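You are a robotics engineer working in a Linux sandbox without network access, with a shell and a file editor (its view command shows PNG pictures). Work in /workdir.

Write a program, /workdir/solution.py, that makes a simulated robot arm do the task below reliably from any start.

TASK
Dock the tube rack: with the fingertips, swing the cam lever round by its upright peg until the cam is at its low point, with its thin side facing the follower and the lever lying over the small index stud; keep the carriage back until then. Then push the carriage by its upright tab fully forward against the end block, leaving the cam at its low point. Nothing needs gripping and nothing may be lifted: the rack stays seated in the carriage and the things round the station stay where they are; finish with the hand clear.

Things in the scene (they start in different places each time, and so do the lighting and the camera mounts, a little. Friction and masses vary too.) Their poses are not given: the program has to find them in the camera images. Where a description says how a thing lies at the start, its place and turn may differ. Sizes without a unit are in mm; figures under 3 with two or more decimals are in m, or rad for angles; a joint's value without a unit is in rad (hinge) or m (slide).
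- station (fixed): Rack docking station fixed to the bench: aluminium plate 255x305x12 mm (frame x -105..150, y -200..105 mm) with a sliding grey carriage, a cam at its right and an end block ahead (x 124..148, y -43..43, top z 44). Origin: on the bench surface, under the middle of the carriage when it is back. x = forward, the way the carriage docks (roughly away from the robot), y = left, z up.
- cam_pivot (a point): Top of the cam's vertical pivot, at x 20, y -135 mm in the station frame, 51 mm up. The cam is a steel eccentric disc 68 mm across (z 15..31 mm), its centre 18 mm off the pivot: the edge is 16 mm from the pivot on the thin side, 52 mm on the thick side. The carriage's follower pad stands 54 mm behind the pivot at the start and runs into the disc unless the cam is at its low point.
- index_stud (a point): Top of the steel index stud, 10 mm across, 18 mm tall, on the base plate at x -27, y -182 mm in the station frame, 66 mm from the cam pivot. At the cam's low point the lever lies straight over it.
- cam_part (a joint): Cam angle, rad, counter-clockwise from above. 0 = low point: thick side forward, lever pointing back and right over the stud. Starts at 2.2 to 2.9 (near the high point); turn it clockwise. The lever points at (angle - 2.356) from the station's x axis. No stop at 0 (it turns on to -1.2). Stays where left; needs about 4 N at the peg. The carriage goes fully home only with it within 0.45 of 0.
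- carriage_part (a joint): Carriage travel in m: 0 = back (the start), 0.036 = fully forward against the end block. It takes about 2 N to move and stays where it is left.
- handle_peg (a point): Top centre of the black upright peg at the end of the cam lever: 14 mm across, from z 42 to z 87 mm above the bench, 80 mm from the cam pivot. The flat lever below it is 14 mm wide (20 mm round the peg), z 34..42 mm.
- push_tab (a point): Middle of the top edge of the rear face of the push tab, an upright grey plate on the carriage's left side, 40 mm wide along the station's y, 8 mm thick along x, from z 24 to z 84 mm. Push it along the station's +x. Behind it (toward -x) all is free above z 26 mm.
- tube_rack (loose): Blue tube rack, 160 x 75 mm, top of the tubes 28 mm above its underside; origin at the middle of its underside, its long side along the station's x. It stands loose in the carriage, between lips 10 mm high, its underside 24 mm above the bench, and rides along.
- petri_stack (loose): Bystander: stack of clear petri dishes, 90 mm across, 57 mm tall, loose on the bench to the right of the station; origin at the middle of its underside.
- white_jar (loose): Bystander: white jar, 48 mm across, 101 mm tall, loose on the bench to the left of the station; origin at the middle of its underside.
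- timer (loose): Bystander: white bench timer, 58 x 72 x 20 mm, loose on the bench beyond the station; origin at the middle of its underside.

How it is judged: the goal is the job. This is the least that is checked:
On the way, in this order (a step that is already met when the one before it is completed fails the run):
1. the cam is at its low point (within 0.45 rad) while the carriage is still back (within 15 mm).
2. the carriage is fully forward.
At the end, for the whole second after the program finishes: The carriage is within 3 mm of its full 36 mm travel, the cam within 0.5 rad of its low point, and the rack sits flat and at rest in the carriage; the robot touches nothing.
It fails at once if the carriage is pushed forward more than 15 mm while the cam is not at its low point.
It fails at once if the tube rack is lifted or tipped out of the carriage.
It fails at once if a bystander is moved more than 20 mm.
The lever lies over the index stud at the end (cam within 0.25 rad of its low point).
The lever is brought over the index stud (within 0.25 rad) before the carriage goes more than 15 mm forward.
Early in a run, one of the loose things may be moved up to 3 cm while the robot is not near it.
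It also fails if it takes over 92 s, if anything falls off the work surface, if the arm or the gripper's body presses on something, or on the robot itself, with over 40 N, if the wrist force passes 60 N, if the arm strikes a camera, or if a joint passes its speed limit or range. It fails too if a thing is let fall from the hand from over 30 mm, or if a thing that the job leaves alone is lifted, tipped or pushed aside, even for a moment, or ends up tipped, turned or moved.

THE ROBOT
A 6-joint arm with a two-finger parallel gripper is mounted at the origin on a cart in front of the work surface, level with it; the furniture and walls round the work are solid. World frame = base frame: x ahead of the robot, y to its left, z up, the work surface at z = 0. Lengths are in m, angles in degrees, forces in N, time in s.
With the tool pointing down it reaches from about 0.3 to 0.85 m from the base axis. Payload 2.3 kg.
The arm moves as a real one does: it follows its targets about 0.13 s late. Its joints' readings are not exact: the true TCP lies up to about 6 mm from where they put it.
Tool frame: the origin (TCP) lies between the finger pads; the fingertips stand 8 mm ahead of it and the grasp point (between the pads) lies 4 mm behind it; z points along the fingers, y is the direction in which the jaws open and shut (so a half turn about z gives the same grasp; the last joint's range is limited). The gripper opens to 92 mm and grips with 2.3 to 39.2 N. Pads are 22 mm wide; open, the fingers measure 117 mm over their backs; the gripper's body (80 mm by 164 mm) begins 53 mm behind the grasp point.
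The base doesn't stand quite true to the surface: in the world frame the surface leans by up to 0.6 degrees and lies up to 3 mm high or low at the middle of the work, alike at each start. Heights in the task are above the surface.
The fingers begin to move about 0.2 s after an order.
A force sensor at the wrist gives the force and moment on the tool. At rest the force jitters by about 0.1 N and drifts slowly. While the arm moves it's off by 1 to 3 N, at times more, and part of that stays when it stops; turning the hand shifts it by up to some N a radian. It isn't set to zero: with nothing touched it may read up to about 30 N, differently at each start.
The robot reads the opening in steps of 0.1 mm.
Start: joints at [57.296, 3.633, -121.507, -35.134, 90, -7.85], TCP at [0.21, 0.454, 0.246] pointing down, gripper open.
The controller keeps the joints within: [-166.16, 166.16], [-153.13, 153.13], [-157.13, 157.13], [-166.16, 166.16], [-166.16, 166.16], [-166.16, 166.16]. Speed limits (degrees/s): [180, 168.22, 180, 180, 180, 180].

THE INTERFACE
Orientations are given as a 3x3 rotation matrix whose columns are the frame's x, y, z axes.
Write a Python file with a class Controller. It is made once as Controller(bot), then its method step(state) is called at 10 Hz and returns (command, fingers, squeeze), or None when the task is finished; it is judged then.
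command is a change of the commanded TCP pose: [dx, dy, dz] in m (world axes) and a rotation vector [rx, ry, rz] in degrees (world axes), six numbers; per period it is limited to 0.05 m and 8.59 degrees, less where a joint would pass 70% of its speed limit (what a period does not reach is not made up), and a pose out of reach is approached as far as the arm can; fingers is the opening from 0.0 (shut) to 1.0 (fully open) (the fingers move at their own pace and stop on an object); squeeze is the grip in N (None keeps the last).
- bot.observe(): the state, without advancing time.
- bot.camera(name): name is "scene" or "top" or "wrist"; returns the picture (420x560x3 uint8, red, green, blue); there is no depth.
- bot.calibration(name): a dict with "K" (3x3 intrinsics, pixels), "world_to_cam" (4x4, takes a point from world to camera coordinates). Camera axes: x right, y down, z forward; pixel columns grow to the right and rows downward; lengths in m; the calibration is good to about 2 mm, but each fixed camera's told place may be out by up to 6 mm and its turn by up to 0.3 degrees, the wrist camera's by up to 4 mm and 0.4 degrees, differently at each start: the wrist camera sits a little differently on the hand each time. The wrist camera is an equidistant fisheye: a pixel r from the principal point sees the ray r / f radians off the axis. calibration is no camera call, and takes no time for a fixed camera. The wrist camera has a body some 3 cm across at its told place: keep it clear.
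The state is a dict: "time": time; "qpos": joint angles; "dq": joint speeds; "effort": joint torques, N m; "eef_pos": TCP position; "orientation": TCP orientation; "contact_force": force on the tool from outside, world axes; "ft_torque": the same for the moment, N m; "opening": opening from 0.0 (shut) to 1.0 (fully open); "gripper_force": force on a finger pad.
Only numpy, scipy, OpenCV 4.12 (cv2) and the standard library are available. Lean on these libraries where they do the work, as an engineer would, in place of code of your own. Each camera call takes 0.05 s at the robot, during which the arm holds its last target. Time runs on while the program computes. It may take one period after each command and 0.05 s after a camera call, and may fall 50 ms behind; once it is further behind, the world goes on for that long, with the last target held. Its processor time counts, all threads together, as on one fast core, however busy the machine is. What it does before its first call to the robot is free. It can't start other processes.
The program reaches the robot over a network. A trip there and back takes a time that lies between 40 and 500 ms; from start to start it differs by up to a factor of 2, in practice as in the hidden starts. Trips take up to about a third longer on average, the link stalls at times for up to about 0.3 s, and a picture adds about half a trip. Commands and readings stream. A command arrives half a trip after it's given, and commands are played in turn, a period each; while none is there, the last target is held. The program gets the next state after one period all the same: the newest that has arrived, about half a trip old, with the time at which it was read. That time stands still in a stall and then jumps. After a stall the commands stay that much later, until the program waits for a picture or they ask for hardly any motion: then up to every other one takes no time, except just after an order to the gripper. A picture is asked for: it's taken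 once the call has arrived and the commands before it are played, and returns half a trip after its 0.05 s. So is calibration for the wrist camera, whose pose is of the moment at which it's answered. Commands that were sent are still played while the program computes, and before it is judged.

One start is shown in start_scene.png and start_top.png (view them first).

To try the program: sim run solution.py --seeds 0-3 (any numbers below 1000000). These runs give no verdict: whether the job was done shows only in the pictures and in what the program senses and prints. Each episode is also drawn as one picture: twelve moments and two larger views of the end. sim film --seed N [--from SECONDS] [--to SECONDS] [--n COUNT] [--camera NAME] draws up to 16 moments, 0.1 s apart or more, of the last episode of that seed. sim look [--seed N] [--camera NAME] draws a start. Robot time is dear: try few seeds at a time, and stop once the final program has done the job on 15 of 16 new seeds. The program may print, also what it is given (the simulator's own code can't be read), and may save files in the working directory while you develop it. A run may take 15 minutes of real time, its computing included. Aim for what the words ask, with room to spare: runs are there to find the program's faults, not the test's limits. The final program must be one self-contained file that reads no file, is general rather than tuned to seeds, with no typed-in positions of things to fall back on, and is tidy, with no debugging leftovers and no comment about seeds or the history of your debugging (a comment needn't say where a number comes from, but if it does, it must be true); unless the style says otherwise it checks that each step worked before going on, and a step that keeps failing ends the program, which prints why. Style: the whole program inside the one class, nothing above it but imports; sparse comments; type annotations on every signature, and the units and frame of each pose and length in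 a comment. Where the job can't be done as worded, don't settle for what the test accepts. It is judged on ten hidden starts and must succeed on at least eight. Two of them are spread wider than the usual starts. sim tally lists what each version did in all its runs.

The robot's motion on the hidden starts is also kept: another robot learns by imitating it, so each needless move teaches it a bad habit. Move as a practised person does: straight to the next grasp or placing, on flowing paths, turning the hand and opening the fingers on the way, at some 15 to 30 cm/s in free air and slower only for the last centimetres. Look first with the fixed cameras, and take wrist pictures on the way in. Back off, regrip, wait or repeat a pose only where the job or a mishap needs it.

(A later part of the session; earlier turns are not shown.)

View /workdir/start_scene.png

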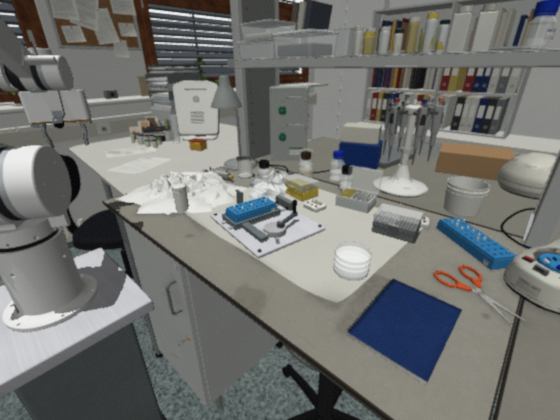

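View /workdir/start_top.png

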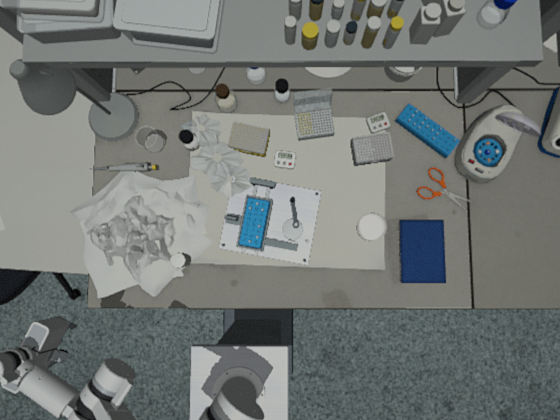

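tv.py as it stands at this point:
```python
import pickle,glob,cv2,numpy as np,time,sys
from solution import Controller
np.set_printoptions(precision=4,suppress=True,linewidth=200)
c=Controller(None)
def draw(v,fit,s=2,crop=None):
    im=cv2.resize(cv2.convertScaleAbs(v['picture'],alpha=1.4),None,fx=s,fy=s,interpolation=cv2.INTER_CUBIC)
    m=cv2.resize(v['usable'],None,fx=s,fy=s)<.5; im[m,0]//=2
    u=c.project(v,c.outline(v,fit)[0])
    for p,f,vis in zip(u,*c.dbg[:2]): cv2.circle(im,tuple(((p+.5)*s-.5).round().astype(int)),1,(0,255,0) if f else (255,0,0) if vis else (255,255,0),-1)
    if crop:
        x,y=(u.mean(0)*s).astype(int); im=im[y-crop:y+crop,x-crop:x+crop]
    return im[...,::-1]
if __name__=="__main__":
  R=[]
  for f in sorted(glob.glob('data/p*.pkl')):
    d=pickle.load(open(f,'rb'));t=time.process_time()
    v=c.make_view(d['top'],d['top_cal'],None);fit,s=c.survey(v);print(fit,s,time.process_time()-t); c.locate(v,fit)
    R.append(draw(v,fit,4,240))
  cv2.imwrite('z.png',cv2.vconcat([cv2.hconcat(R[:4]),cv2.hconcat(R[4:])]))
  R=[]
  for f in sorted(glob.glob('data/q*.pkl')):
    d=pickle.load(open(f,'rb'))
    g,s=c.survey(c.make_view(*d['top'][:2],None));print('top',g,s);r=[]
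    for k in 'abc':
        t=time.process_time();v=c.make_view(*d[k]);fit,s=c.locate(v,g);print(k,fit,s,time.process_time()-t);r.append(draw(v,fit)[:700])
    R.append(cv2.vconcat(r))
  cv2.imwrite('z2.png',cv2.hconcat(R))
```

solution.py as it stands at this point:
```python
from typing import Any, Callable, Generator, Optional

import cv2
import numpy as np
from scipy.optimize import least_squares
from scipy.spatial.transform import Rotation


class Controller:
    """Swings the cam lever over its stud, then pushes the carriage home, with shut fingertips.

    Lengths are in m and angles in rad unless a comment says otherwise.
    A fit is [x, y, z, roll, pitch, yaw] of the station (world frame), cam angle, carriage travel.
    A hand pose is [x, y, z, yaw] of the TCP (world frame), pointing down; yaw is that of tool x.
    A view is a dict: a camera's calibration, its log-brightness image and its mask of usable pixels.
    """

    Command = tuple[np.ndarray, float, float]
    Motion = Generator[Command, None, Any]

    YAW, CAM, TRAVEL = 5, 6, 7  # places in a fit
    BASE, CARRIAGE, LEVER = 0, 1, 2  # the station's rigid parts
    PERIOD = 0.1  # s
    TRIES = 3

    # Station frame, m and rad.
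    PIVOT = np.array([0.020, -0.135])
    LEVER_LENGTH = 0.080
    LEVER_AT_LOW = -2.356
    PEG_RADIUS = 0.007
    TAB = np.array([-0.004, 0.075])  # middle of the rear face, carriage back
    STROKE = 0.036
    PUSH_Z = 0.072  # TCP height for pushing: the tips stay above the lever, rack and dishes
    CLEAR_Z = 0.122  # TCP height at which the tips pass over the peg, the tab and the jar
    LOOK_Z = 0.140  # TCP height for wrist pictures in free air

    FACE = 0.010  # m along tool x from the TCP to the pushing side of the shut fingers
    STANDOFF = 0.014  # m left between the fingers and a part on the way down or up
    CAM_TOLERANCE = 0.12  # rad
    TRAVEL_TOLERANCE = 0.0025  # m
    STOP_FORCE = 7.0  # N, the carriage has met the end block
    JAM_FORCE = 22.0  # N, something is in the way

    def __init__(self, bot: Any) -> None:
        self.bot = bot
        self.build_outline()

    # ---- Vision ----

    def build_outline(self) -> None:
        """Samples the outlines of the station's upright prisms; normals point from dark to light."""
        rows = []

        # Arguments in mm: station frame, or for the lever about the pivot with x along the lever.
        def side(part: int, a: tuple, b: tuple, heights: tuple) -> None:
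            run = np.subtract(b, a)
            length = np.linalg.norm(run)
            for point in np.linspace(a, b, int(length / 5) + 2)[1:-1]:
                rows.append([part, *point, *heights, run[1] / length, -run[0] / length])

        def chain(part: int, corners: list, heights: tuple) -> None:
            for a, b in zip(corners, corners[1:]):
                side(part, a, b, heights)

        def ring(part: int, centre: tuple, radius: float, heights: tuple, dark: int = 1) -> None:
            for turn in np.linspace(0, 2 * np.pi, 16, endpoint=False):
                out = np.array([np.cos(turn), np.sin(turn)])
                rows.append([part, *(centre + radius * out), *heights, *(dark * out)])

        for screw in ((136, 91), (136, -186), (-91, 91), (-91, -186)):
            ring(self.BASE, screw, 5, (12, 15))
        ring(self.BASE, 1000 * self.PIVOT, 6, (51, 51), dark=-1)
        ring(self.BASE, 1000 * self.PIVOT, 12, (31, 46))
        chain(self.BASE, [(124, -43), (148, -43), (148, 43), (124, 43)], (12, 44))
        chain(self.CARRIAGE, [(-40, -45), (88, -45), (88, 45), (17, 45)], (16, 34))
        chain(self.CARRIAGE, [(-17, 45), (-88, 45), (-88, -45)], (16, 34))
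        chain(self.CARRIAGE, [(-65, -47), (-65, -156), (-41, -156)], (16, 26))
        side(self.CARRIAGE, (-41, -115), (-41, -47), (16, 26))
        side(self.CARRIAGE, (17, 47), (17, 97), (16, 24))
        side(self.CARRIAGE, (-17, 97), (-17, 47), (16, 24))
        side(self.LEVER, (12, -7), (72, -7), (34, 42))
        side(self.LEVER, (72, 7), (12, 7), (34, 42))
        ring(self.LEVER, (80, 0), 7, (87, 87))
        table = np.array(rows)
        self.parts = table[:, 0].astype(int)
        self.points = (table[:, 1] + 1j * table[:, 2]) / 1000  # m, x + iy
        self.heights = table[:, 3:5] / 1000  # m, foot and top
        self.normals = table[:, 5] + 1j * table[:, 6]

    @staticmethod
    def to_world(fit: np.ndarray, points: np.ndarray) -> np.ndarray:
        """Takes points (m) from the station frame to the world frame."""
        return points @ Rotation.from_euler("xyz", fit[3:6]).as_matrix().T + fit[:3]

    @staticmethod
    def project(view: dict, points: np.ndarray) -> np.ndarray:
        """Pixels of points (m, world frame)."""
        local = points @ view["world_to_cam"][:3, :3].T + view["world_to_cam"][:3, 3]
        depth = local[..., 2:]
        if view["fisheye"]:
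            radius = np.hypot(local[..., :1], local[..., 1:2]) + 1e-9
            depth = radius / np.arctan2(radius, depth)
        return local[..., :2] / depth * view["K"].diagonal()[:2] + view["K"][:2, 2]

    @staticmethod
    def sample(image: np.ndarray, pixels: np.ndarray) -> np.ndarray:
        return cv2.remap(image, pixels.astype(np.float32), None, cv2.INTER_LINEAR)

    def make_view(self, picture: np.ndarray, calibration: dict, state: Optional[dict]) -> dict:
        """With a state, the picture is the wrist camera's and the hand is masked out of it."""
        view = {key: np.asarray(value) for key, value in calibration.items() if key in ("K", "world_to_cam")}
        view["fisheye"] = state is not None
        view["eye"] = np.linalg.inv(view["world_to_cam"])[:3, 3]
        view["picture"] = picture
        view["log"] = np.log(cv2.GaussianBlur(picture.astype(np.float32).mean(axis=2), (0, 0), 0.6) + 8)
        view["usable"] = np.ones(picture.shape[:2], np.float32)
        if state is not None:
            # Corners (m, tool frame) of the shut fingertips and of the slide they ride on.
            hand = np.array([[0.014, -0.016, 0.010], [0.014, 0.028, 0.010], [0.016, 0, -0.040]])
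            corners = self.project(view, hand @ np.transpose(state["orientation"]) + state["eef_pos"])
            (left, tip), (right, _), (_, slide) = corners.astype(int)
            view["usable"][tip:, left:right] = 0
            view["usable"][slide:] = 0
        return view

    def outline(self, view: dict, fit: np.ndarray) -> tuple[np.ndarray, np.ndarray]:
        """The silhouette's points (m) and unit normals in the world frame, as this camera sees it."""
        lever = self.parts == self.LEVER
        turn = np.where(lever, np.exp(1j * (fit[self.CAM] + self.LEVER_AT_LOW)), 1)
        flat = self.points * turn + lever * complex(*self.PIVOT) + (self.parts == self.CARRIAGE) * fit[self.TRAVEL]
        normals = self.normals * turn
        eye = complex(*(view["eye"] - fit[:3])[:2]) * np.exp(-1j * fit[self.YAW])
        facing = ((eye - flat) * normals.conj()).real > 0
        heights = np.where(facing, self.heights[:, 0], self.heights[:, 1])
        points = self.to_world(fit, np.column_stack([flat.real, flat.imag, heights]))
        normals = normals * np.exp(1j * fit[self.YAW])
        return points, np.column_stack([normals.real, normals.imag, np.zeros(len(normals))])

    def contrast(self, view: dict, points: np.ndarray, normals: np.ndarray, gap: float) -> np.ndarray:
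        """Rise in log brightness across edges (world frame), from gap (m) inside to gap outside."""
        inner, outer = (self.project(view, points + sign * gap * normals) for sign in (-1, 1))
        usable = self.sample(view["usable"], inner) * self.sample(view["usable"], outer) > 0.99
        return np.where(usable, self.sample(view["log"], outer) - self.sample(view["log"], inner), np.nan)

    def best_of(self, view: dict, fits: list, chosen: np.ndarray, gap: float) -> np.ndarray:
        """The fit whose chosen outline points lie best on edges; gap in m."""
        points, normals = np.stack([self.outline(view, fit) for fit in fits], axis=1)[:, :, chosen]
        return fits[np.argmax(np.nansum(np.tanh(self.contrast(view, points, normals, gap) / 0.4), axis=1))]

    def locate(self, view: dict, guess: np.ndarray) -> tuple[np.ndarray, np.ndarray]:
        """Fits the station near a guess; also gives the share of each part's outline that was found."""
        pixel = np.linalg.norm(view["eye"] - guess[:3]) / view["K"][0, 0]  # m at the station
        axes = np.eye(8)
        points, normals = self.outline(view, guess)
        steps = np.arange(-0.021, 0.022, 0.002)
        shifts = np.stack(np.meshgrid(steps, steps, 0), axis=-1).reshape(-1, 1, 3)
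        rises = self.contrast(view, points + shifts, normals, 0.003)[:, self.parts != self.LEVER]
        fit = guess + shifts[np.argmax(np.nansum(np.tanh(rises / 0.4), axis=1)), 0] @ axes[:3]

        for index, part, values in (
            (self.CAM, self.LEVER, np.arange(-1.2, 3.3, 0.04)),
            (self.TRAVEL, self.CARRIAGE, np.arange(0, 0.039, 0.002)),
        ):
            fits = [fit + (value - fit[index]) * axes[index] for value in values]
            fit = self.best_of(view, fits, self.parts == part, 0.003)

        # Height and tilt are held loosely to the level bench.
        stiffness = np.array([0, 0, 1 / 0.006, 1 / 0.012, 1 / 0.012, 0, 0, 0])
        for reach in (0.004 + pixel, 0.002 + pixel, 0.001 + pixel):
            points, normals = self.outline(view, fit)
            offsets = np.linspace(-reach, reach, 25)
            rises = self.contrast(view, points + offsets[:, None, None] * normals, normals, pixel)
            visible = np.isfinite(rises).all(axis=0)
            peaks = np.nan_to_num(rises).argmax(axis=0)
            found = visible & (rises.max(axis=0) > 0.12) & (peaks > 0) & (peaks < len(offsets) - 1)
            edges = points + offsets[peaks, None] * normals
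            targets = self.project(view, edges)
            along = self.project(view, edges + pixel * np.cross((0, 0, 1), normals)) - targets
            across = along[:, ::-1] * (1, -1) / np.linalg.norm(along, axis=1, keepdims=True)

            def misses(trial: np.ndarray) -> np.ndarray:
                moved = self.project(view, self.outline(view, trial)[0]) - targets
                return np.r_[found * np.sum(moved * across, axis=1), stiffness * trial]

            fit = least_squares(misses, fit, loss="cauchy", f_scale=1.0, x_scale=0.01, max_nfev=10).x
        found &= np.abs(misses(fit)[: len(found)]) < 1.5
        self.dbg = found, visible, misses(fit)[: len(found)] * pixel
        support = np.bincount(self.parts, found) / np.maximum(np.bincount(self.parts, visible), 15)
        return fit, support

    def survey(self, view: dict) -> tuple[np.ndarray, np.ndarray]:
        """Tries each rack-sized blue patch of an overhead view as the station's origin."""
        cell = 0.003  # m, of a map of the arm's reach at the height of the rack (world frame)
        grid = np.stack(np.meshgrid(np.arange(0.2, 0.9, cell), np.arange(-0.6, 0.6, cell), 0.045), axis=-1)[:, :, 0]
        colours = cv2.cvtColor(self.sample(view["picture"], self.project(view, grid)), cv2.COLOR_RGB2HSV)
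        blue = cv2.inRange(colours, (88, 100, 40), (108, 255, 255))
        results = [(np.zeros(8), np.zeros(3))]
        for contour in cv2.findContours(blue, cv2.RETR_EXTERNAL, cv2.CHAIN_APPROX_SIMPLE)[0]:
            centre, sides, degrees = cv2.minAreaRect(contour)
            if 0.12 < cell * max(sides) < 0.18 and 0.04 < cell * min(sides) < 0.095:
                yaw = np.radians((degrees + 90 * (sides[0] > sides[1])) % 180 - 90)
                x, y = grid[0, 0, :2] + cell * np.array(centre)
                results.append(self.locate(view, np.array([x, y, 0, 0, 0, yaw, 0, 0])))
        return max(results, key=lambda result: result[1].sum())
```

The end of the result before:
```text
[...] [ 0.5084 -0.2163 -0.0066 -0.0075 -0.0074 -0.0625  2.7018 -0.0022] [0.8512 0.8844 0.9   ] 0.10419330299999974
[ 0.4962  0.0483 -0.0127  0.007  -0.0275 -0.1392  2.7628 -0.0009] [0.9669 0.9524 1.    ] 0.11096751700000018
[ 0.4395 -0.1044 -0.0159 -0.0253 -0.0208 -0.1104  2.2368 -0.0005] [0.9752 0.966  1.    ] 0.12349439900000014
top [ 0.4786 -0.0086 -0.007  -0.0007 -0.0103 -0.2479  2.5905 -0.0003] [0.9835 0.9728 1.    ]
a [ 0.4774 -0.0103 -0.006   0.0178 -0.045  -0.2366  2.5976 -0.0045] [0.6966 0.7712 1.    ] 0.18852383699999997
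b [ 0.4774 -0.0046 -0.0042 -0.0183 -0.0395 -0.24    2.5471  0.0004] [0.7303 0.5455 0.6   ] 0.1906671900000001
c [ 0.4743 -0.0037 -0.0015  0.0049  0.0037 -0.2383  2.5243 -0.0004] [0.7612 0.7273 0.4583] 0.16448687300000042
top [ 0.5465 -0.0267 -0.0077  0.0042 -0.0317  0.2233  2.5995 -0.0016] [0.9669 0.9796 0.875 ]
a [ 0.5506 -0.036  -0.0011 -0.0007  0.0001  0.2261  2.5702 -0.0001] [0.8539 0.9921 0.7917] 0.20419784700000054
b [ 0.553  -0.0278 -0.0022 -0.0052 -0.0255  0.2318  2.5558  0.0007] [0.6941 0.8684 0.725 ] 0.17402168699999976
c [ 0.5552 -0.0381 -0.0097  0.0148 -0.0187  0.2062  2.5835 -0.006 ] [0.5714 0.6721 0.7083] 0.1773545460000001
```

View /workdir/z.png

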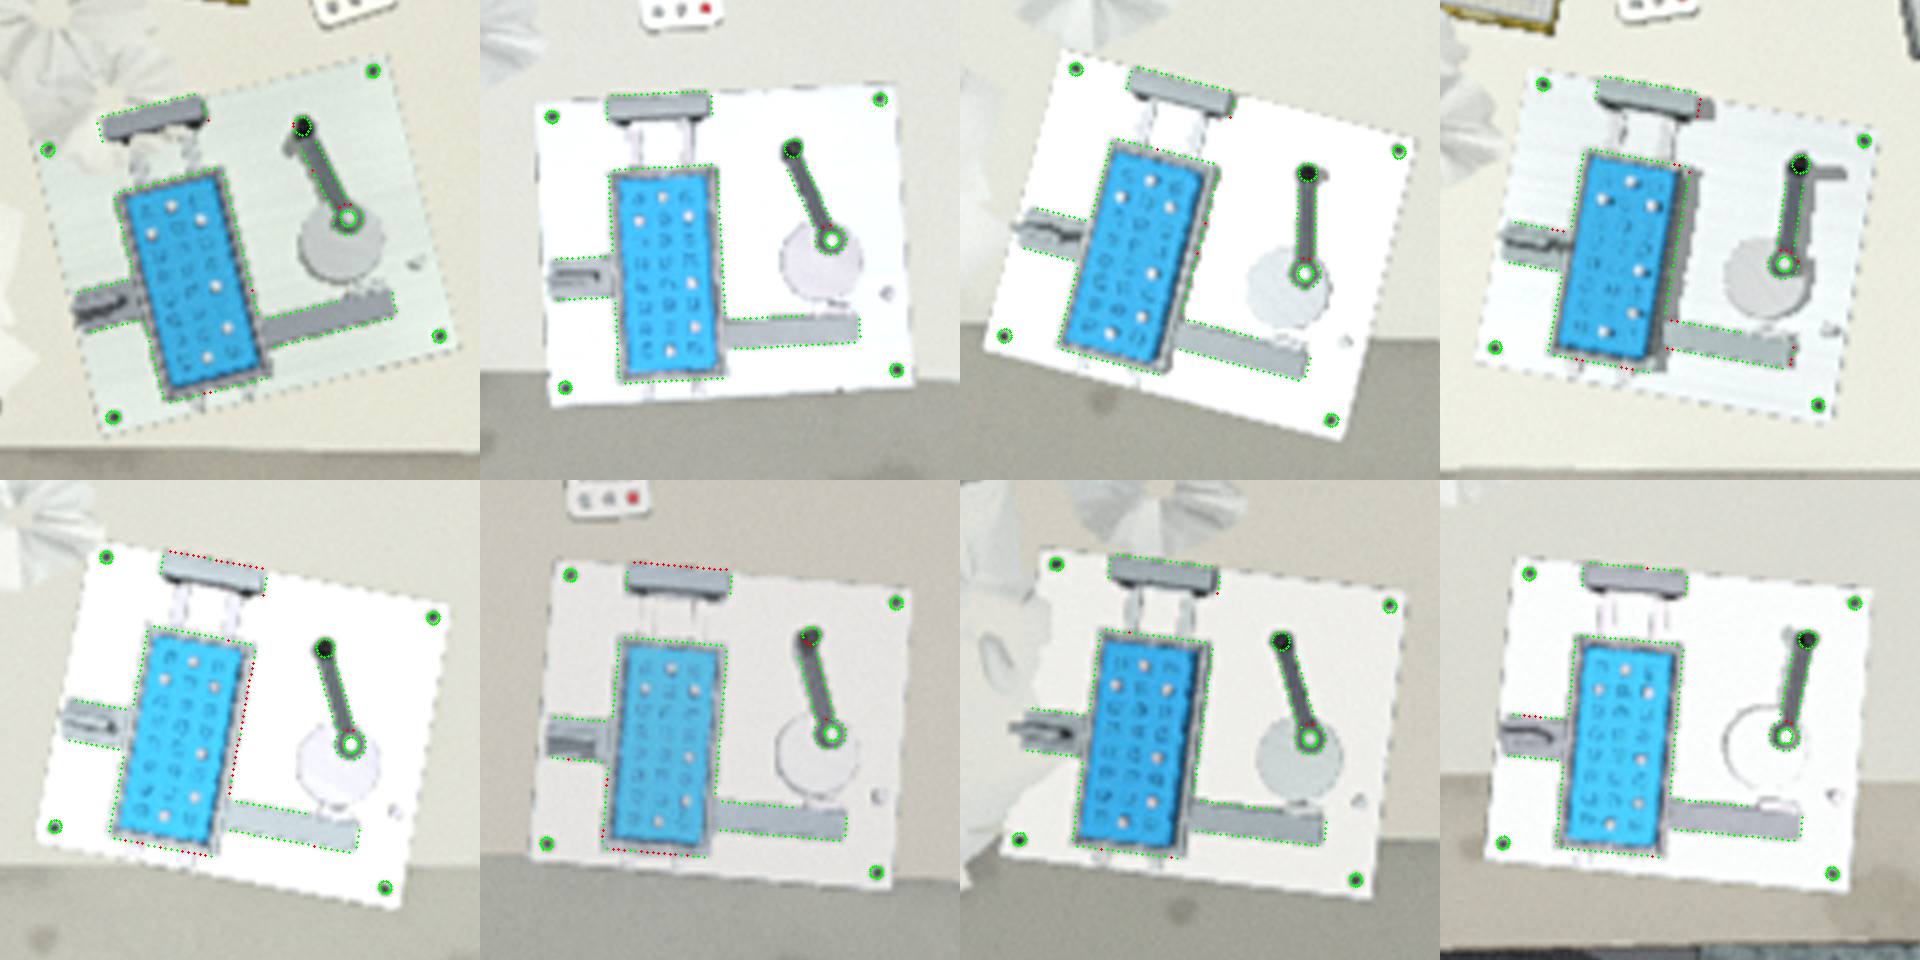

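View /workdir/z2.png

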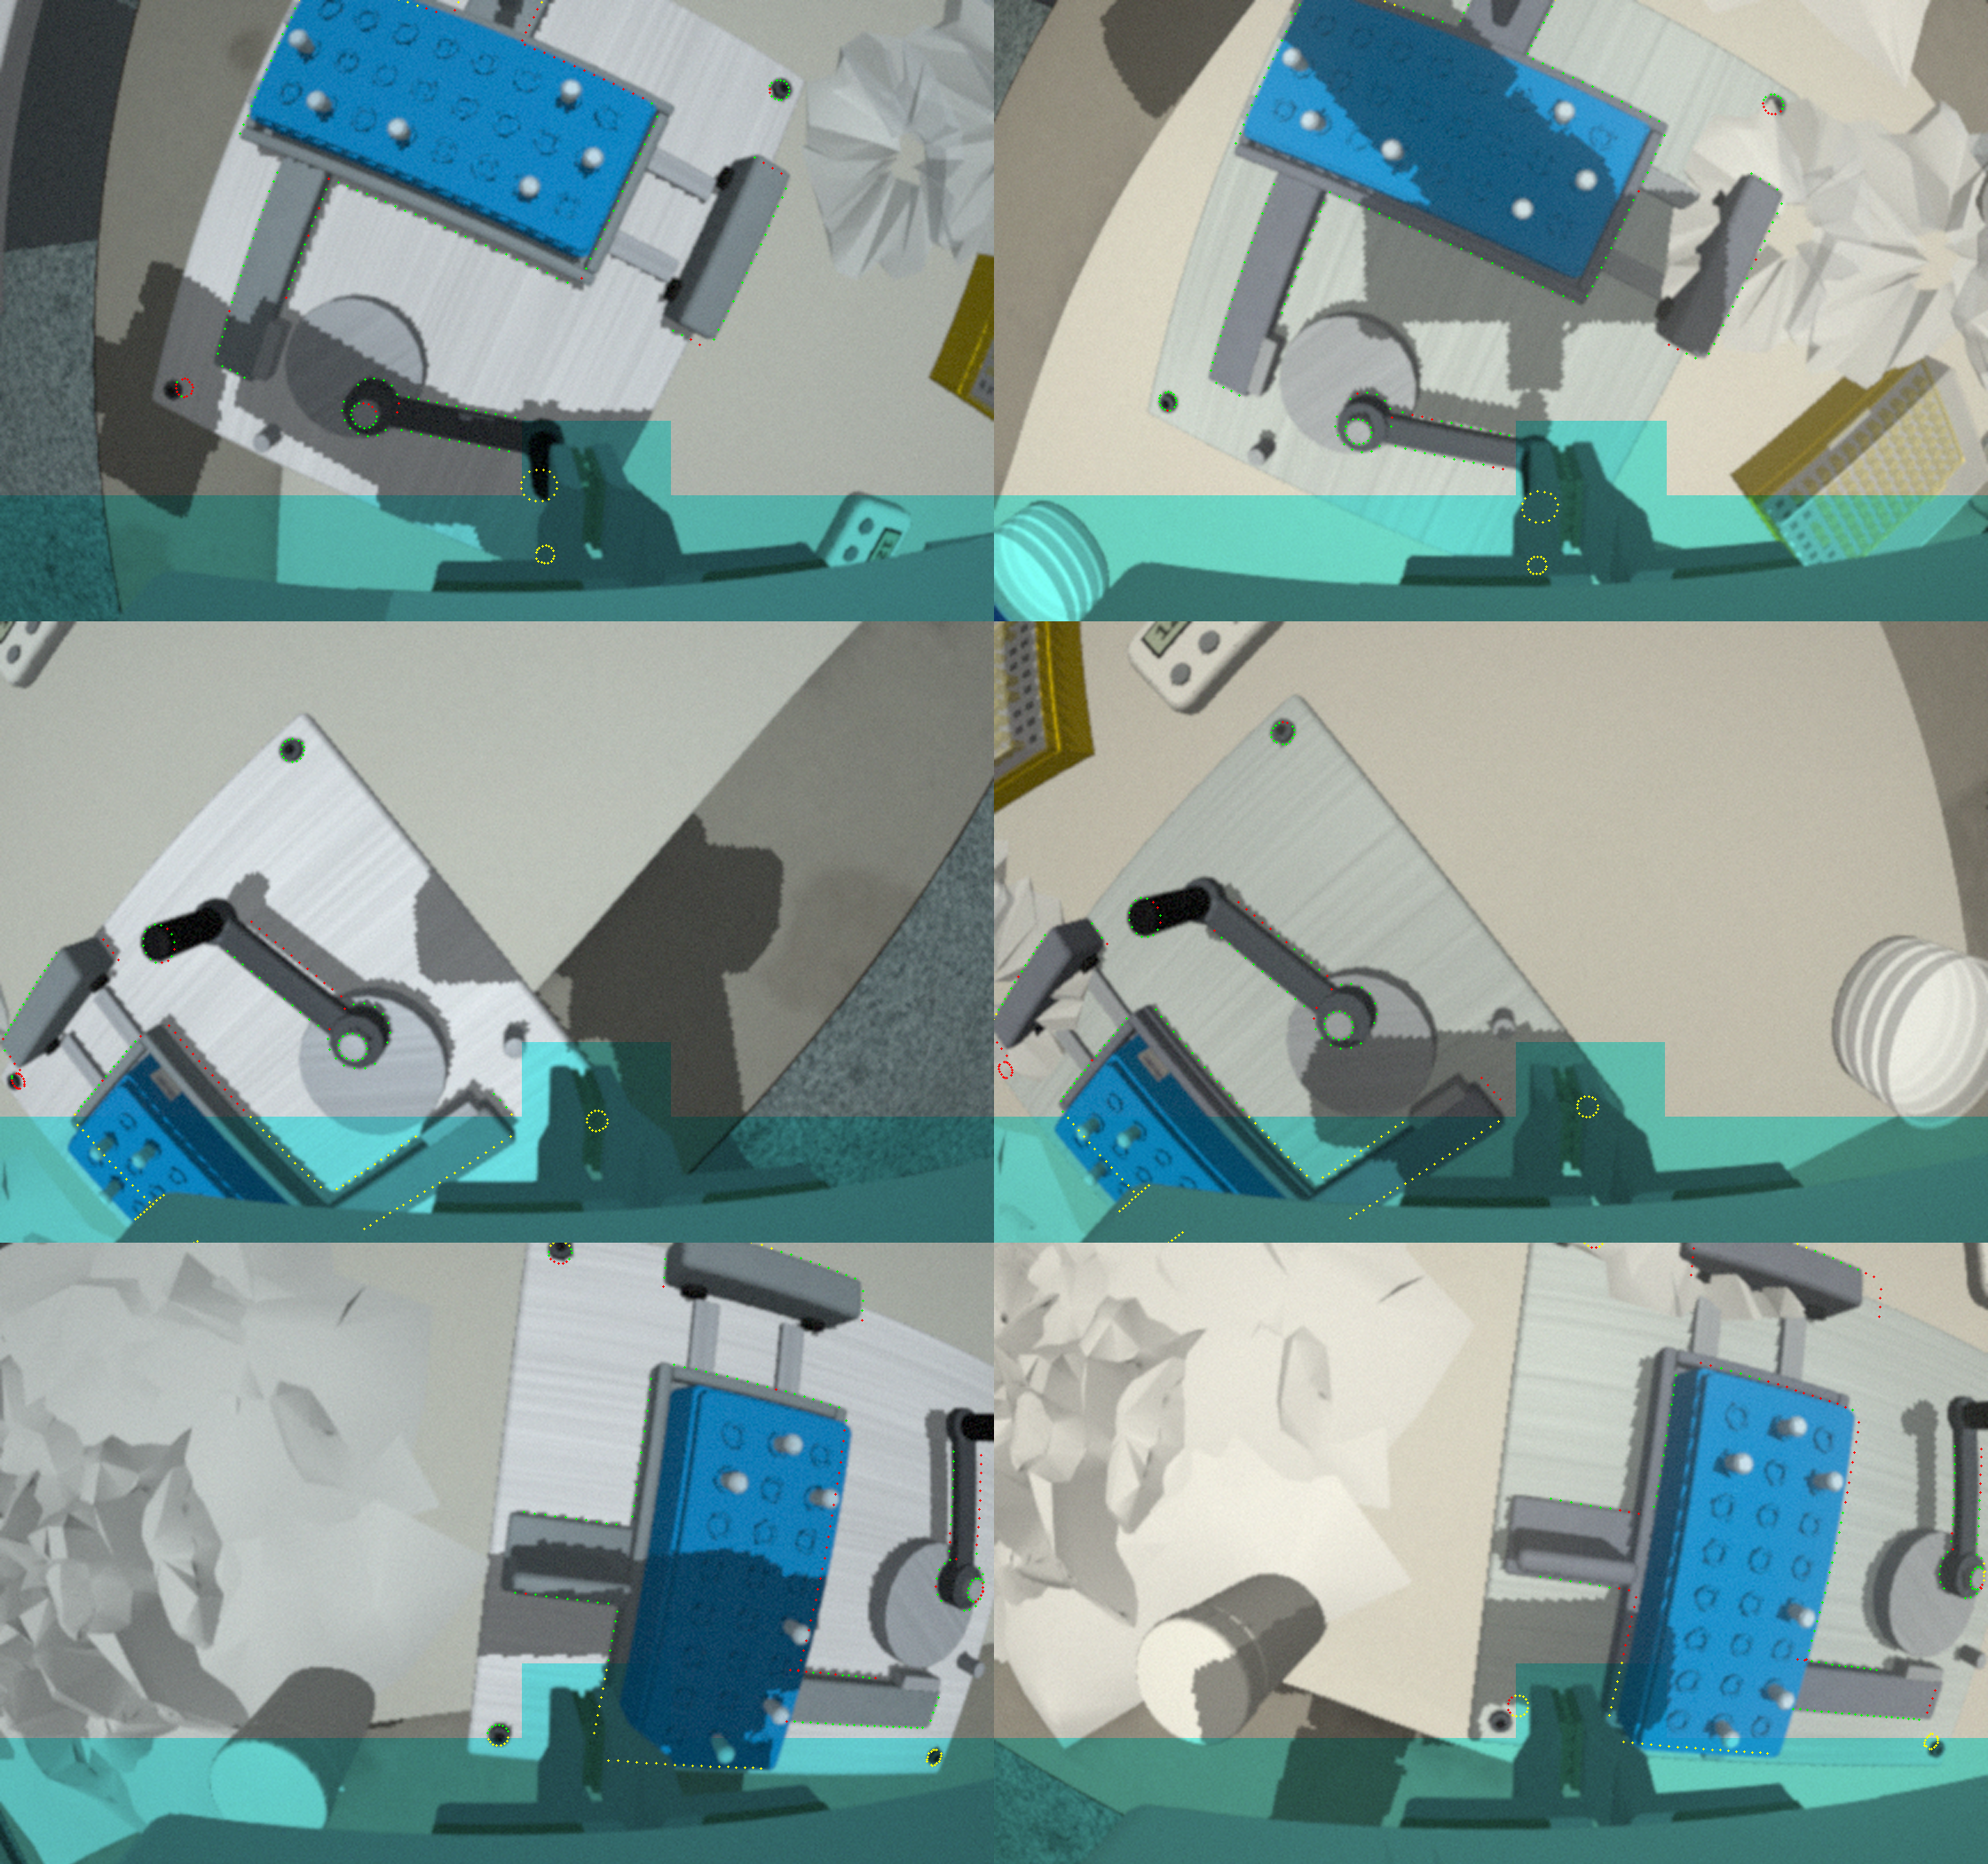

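```bash
cd /workdir; python3 - <<'E'
s=open('solution.py').read()
s=s.replace('''        view["picture"] = picture
''','''        view["blue"] = cv2.inRange(cv2.cvtColor(picture, cv2.COLOR_RGB2HSV), (88, 120, 30), (110, 255, 255))
        view["picture"] = picture
''')
s=s.replace('''view["usable"] = np.ones(picture.shape[:2], np.float32)''','''view["usable"] = (view["blue"] == 0).astype(np.float32)  # the rack hides the edges behind it''')
s=s.replace("[0.016, 0, -0.040]","[0.010, 0, -0.050]")
s=s.replace('''        colours = cv2.cvtColor(self.sample(view["picture"], self.project(view, grid)), cv2.COLOR_RGB2HSV)
        blue = cv2.inRange(colours, (88, 100, 40), (108, 255, 255))
''','''        blue = cv2.inRange(self.sample(view["blue"], self.project(view, grid)), 128, 255)
''')
s=s.replace("stiffness = np.array([0, 0, 1 / 0.006, 1 / 0.012, 1 / 0.012, 0, 0, 0])","stiffness = np.array([0, 0, 1 / 0.003, 1 / 0.004, 1 / 0.004, 0, 0, 0])")
s=s.replace("for reach in (0.004 + pixel, 0.002 + pixel, 0.001 + pixel)","for reach in (0.004 + pixel, 0.003 + pixel, 0.0015 + pixel)")
s=s.replace('''                return np.r_[found * np.sum(moved * across, axis=1), stiffness * trial]

            fit = least_squares(misses, fit, loss="cauchy", f_scale=1.0, x_scale=0.01, max_nfev=10).x
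''','''                # The square root of the arctangent caps what a false edge can pull.
                off = found * np.sum(moved * across, axis=1)
                return np.r_[np.sign(off) * np.sqrt(np.log1p(off**2)), stiffness * trial]

            fit = least_squares(misses, fit, x_scale=0.01, max_nfev=10).x
''')
s=s.replace("< 1.5\n","< 1.1\n")
open('solution.py','w').write(s)
E
python3 tv.py
```

View /workdir/z2.png

```text
[ 0.5458 -0.0277 -0.0032  0.0009 -0.0009  0.2231  2.6251 -0.0013] [0.9752 0.9857 0.875 ] 0.2635918930000001
[ 0.4952 -0.1436 -0.0016 -0.0006 -0.0013  0.0409  2.7451 -0.0005] [0.9917 1.     1.    ] 0.22082428500000018
[ 0.4784 -0.0084 -0.0028  0.0001 -0.0014 -0.2481  2.5896 -0.0003] [0.9835 0.9425 1.    ] 0.2009567269999999
[ 0.5905 -0.1302 -0.0013 -0.0001 -0.0013 -0.2059  2.3954 -0.0008] [0.9421 0.8667 0.925 ] 0.1986003740000002
[ 0.5112 -0.0964 -0.0039  0.0005 -0.0014 -0.2168  2.8402 -0.0011] [0.8512 0.8795 1.    ] 0.19559197400000006
[ 0.5081 -0.2155 -0.0009 -0.0003 -0.0007 -0.0633  2.7051 -0.0018] [0.8512 0.8778 0.9   ] 0.19023468799999987
[ 0.4952  0.0478 -0.004   0.0008 -0.0018 -0.1368  2.767  -0.0005] [0.9835 0.939  1.    ] 0.18567618999999969
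[ 0.4389 -0.1039 -0.0044 -0.0004 -0.0017 -0.1106  2.2612 -0.0001] [0.9835 0.9324 1.    ] 0.19172437999999925
top [ 0.4784 -0.0084 -0.0028  0.0001 -0.0014 -0.2481  2.5896 -0.0003] [0.9835 0.9425 1.    ]
a [ 0.4765 -0.0093 -0.0012  0.0087 -0.001  -0.2427  2.6066  0.0001] [0.7079 0.7778 0.5833] 0.2505110850000003
b [ 0.474  -0.0049  0.0044  0.0049 -0.0053 -0.2273  2.5482  0.0013] [0.7326 0.88   0.5   ] 0.23385157700000025
c [ 0.4745 -0.0039 -0.0018  0.0018 -0.0002 -0.2377  2.5292 -0.0006] [0.8132 0.9355 0.4583] 0.23735211400000011
top [ 0.5458 -0.0277 -0.0032  0.0009 -0.0009  0.2231  2.6251 -0.0013] [0.9752 0.9857 0.875 ]
a [ 0.5506 -0.036  -0.0008  0.0019  0.0023  0.2262  2.5802 -0.0001] [0.8202 0.9903 0.7083] 0.24467104899999992
b [ 0.5523 -0.0278 -0.0004  0.001  -0.0052  0.2306  2.5684 -0.0014] [0.6353 0.8222 0.825 ] 0.23456743499999977
c [ 0.5496 -0.0287 -0.001  -0.0038  0.0035  0.2272  2.5991 -0.0006] [0.8551 0.9677 0.5   ] 0.23135972900000024
```

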